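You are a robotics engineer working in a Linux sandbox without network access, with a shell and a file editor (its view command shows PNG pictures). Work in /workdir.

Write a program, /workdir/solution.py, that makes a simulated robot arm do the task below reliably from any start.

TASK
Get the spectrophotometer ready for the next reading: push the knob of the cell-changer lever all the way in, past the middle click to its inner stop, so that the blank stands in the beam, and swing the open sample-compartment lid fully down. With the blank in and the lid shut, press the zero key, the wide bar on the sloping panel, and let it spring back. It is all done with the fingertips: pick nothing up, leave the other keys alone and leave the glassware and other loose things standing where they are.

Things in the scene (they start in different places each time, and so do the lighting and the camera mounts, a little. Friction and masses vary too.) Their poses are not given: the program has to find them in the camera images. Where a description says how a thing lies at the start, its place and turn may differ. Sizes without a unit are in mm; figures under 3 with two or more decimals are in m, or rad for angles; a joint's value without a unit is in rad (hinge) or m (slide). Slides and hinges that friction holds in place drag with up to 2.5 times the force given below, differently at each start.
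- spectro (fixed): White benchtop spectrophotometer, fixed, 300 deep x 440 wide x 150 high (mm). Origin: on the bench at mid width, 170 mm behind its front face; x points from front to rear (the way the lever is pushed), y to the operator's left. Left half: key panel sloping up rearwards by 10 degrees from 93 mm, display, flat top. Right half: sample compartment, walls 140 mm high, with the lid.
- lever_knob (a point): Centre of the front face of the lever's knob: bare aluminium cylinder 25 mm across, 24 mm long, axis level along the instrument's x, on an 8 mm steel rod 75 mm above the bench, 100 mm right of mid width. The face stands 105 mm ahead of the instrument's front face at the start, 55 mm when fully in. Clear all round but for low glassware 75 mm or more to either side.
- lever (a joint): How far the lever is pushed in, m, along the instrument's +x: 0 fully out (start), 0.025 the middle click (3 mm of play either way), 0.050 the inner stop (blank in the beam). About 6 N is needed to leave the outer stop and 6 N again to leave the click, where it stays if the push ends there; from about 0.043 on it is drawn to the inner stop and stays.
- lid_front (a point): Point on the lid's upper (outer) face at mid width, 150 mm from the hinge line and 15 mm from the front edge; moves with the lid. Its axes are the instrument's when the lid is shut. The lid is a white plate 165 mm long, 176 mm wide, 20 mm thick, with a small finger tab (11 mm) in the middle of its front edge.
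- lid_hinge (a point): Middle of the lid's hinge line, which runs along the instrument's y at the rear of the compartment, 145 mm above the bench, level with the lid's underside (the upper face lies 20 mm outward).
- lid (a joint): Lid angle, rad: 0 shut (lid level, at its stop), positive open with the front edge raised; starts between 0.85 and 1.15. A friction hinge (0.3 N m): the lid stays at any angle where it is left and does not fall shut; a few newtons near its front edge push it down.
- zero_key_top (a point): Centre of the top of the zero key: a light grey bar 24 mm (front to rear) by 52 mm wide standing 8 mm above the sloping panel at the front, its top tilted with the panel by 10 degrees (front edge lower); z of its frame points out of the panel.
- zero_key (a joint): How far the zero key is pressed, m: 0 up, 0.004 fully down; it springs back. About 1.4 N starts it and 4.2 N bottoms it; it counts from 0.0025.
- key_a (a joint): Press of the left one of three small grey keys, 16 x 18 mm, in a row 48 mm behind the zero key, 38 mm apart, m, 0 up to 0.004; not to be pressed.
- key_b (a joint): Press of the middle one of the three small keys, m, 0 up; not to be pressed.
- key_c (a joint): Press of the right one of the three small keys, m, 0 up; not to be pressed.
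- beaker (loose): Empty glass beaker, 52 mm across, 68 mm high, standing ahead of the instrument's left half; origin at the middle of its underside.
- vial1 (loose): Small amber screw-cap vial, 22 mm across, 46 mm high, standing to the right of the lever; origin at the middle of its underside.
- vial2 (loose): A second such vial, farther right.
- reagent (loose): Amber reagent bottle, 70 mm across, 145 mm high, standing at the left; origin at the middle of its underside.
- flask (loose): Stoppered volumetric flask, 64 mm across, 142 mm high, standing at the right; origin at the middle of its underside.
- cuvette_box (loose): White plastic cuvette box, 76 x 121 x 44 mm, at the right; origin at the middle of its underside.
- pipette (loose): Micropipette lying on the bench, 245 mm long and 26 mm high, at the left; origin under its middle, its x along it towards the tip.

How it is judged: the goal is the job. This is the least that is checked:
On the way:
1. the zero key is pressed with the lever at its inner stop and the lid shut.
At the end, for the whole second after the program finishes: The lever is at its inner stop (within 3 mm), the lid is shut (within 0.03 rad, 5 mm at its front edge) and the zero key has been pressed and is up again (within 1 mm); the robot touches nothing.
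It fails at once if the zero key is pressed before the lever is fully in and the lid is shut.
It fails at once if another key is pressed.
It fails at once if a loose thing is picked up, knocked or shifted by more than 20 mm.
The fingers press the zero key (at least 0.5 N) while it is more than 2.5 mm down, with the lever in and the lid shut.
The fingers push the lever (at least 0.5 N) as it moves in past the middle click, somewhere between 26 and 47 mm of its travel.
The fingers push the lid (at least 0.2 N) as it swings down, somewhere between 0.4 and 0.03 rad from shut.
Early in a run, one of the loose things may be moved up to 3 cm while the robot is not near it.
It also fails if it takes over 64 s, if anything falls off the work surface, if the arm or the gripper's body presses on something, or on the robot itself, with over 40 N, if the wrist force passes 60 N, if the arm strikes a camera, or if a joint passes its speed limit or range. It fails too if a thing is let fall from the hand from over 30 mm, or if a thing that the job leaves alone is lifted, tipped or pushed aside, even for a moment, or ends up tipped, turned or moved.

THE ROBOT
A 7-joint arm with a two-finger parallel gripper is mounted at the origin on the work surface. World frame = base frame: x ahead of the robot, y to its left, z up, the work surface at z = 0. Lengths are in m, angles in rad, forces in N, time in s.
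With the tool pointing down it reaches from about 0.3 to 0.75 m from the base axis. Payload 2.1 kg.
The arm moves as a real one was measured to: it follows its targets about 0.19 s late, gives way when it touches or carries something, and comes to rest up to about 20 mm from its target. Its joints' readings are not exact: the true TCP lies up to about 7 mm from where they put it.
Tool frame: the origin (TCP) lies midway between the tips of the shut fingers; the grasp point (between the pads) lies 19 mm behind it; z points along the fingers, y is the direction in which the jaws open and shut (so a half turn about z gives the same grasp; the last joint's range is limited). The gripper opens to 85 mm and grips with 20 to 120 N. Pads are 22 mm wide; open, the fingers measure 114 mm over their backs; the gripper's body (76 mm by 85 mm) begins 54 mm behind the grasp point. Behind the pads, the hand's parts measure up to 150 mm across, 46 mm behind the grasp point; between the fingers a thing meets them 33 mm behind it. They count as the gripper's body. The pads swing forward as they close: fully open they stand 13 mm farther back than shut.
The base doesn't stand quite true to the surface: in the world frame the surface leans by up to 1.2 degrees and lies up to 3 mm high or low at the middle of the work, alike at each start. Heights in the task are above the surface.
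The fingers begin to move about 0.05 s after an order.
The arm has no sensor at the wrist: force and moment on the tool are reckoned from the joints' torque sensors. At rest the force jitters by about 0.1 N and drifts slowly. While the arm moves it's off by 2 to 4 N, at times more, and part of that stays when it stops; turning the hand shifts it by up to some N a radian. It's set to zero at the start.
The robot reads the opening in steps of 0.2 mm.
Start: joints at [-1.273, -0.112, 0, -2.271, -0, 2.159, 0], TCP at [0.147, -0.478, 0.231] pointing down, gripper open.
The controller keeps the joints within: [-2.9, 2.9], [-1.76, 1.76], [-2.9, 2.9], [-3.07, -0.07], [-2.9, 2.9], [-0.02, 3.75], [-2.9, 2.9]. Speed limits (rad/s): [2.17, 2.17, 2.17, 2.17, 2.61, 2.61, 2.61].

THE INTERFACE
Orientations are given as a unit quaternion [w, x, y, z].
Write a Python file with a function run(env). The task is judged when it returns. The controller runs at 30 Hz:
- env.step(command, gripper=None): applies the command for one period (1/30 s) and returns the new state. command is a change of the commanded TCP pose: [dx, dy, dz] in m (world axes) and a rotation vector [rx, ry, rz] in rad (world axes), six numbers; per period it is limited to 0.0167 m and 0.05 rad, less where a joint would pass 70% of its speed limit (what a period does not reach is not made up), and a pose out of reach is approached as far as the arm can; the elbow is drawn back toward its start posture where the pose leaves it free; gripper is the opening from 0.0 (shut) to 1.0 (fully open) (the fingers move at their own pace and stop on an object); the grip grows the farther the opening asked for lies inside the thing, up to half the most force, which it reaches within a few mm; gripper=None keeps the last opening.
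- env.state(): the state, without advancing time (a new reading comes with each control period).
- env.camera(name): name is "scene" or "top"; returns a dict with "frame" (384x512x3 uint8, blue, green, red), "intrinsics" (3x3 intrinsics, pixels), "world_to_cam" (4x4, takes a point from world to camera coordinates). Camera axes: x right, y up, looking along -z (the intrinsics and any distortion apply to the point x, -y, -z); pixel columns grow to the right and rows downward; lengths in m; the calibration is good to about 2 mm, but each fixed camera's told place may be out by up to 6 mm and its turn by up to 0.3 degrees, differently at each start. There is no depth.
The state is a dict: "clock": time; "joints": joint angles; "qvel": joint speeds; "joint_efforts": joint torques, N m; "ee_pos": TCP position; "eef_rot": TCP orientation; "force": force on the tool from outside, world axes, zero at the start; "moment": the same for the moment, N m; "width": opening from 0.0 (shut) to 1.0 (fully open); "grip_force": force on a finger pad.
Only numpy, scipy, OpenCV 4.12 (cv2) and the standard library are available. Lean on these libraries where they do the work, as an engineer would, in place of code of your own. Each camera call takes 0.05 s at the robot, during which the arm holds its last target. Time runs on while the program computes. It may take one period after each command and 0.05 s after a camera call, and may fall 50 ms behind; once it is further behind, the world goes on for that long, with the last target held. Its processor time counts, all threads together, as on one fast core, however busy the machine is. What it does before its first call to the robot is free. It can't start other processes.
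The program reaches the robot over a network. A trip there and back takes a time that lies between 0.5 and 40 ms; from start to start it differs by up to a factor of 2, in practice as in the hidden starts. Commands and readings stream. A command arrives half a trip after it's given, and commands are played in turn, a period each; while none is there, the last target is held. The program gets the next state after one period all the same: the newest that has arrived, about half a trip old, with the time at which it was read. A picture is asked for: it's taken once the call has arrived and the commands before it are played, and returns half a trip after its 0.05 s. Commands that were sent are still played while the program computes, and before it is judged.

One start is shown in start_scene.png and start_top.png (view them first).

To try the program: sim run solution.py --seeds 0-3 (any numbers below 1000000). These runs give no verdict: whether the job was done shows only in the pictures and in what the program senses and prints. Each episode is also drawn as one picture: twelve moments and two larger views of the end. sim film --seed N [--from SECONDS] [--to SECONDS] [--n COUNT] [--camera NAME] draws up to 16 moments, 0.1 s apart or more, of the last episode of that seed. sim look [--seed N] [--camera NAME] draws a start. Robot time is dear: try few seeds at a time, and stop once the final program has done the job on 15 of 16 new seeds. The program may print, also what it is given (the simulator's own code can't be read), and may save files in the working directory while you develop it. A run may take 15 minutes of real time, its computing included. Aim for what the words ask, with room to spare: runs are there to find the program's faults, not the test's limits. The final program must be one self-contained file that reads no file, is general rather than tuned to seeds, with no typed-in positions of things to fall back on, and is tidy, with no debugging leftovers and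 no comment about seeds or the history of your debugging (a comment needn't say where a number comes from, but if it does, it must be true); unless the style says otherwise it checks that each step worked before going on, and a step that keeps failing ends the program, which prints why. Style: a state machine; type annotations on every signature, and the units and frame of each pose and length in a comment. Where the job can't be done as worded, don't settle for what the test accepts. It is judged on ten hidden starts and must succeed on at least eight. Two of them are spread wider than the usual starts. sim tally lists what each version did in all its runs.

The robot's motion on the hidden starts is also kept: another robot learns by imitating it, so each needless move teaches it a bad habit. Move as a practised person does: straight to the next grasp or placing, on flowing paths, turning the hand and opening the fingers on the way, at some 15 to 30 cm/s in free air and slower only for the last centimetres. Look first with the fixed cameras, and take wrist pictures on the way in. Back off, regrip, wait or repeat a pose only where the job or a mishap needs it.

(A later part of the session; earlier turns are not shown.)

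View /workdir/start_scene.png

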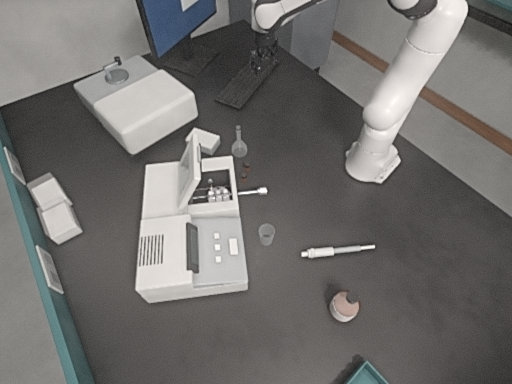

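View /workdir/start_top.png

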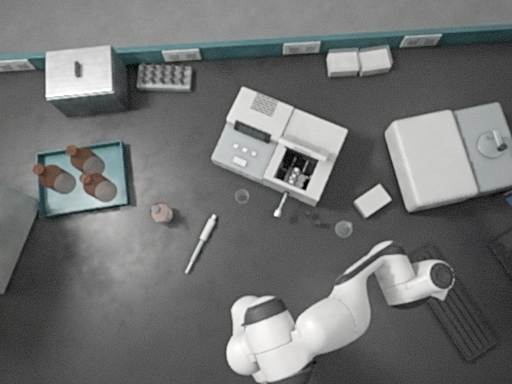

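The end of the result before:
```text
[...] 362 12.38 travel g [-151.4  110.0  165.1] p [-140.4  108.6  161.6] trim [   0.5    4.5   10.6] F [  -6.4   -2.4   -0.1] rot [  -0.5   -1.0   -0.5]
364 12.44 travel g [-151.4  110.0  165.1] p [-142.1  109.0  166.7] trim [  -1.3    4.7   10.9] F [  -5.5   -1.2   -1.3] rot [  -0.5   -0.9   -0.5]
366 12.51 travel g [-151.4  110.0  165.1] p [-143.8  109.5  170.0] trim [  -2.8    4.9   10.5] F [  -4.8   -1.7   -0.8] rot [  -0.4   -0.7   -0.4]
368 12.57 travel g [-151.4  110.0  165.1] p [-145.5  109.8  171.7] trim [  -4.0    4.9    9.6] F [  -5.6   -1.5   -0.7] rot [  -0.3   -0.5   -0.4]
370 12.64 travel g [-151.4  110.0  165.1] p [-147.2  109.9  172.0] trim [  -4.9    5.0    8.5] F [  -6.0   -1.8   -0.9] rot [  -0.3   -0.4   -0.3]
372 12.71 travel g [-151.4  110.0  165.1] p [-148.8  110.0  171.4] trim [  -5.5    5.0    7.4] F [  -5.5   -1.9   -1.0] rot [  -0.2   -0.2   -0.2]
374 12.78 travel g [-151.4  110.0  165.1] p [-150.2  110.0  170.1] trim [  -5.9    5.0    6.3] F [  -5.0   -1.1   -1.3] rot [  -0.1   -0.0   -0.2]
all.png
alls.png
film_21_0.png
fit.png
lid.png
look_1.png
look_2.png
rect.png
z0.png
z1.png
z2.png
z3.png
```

View /workdir/pics/film_21_0.png

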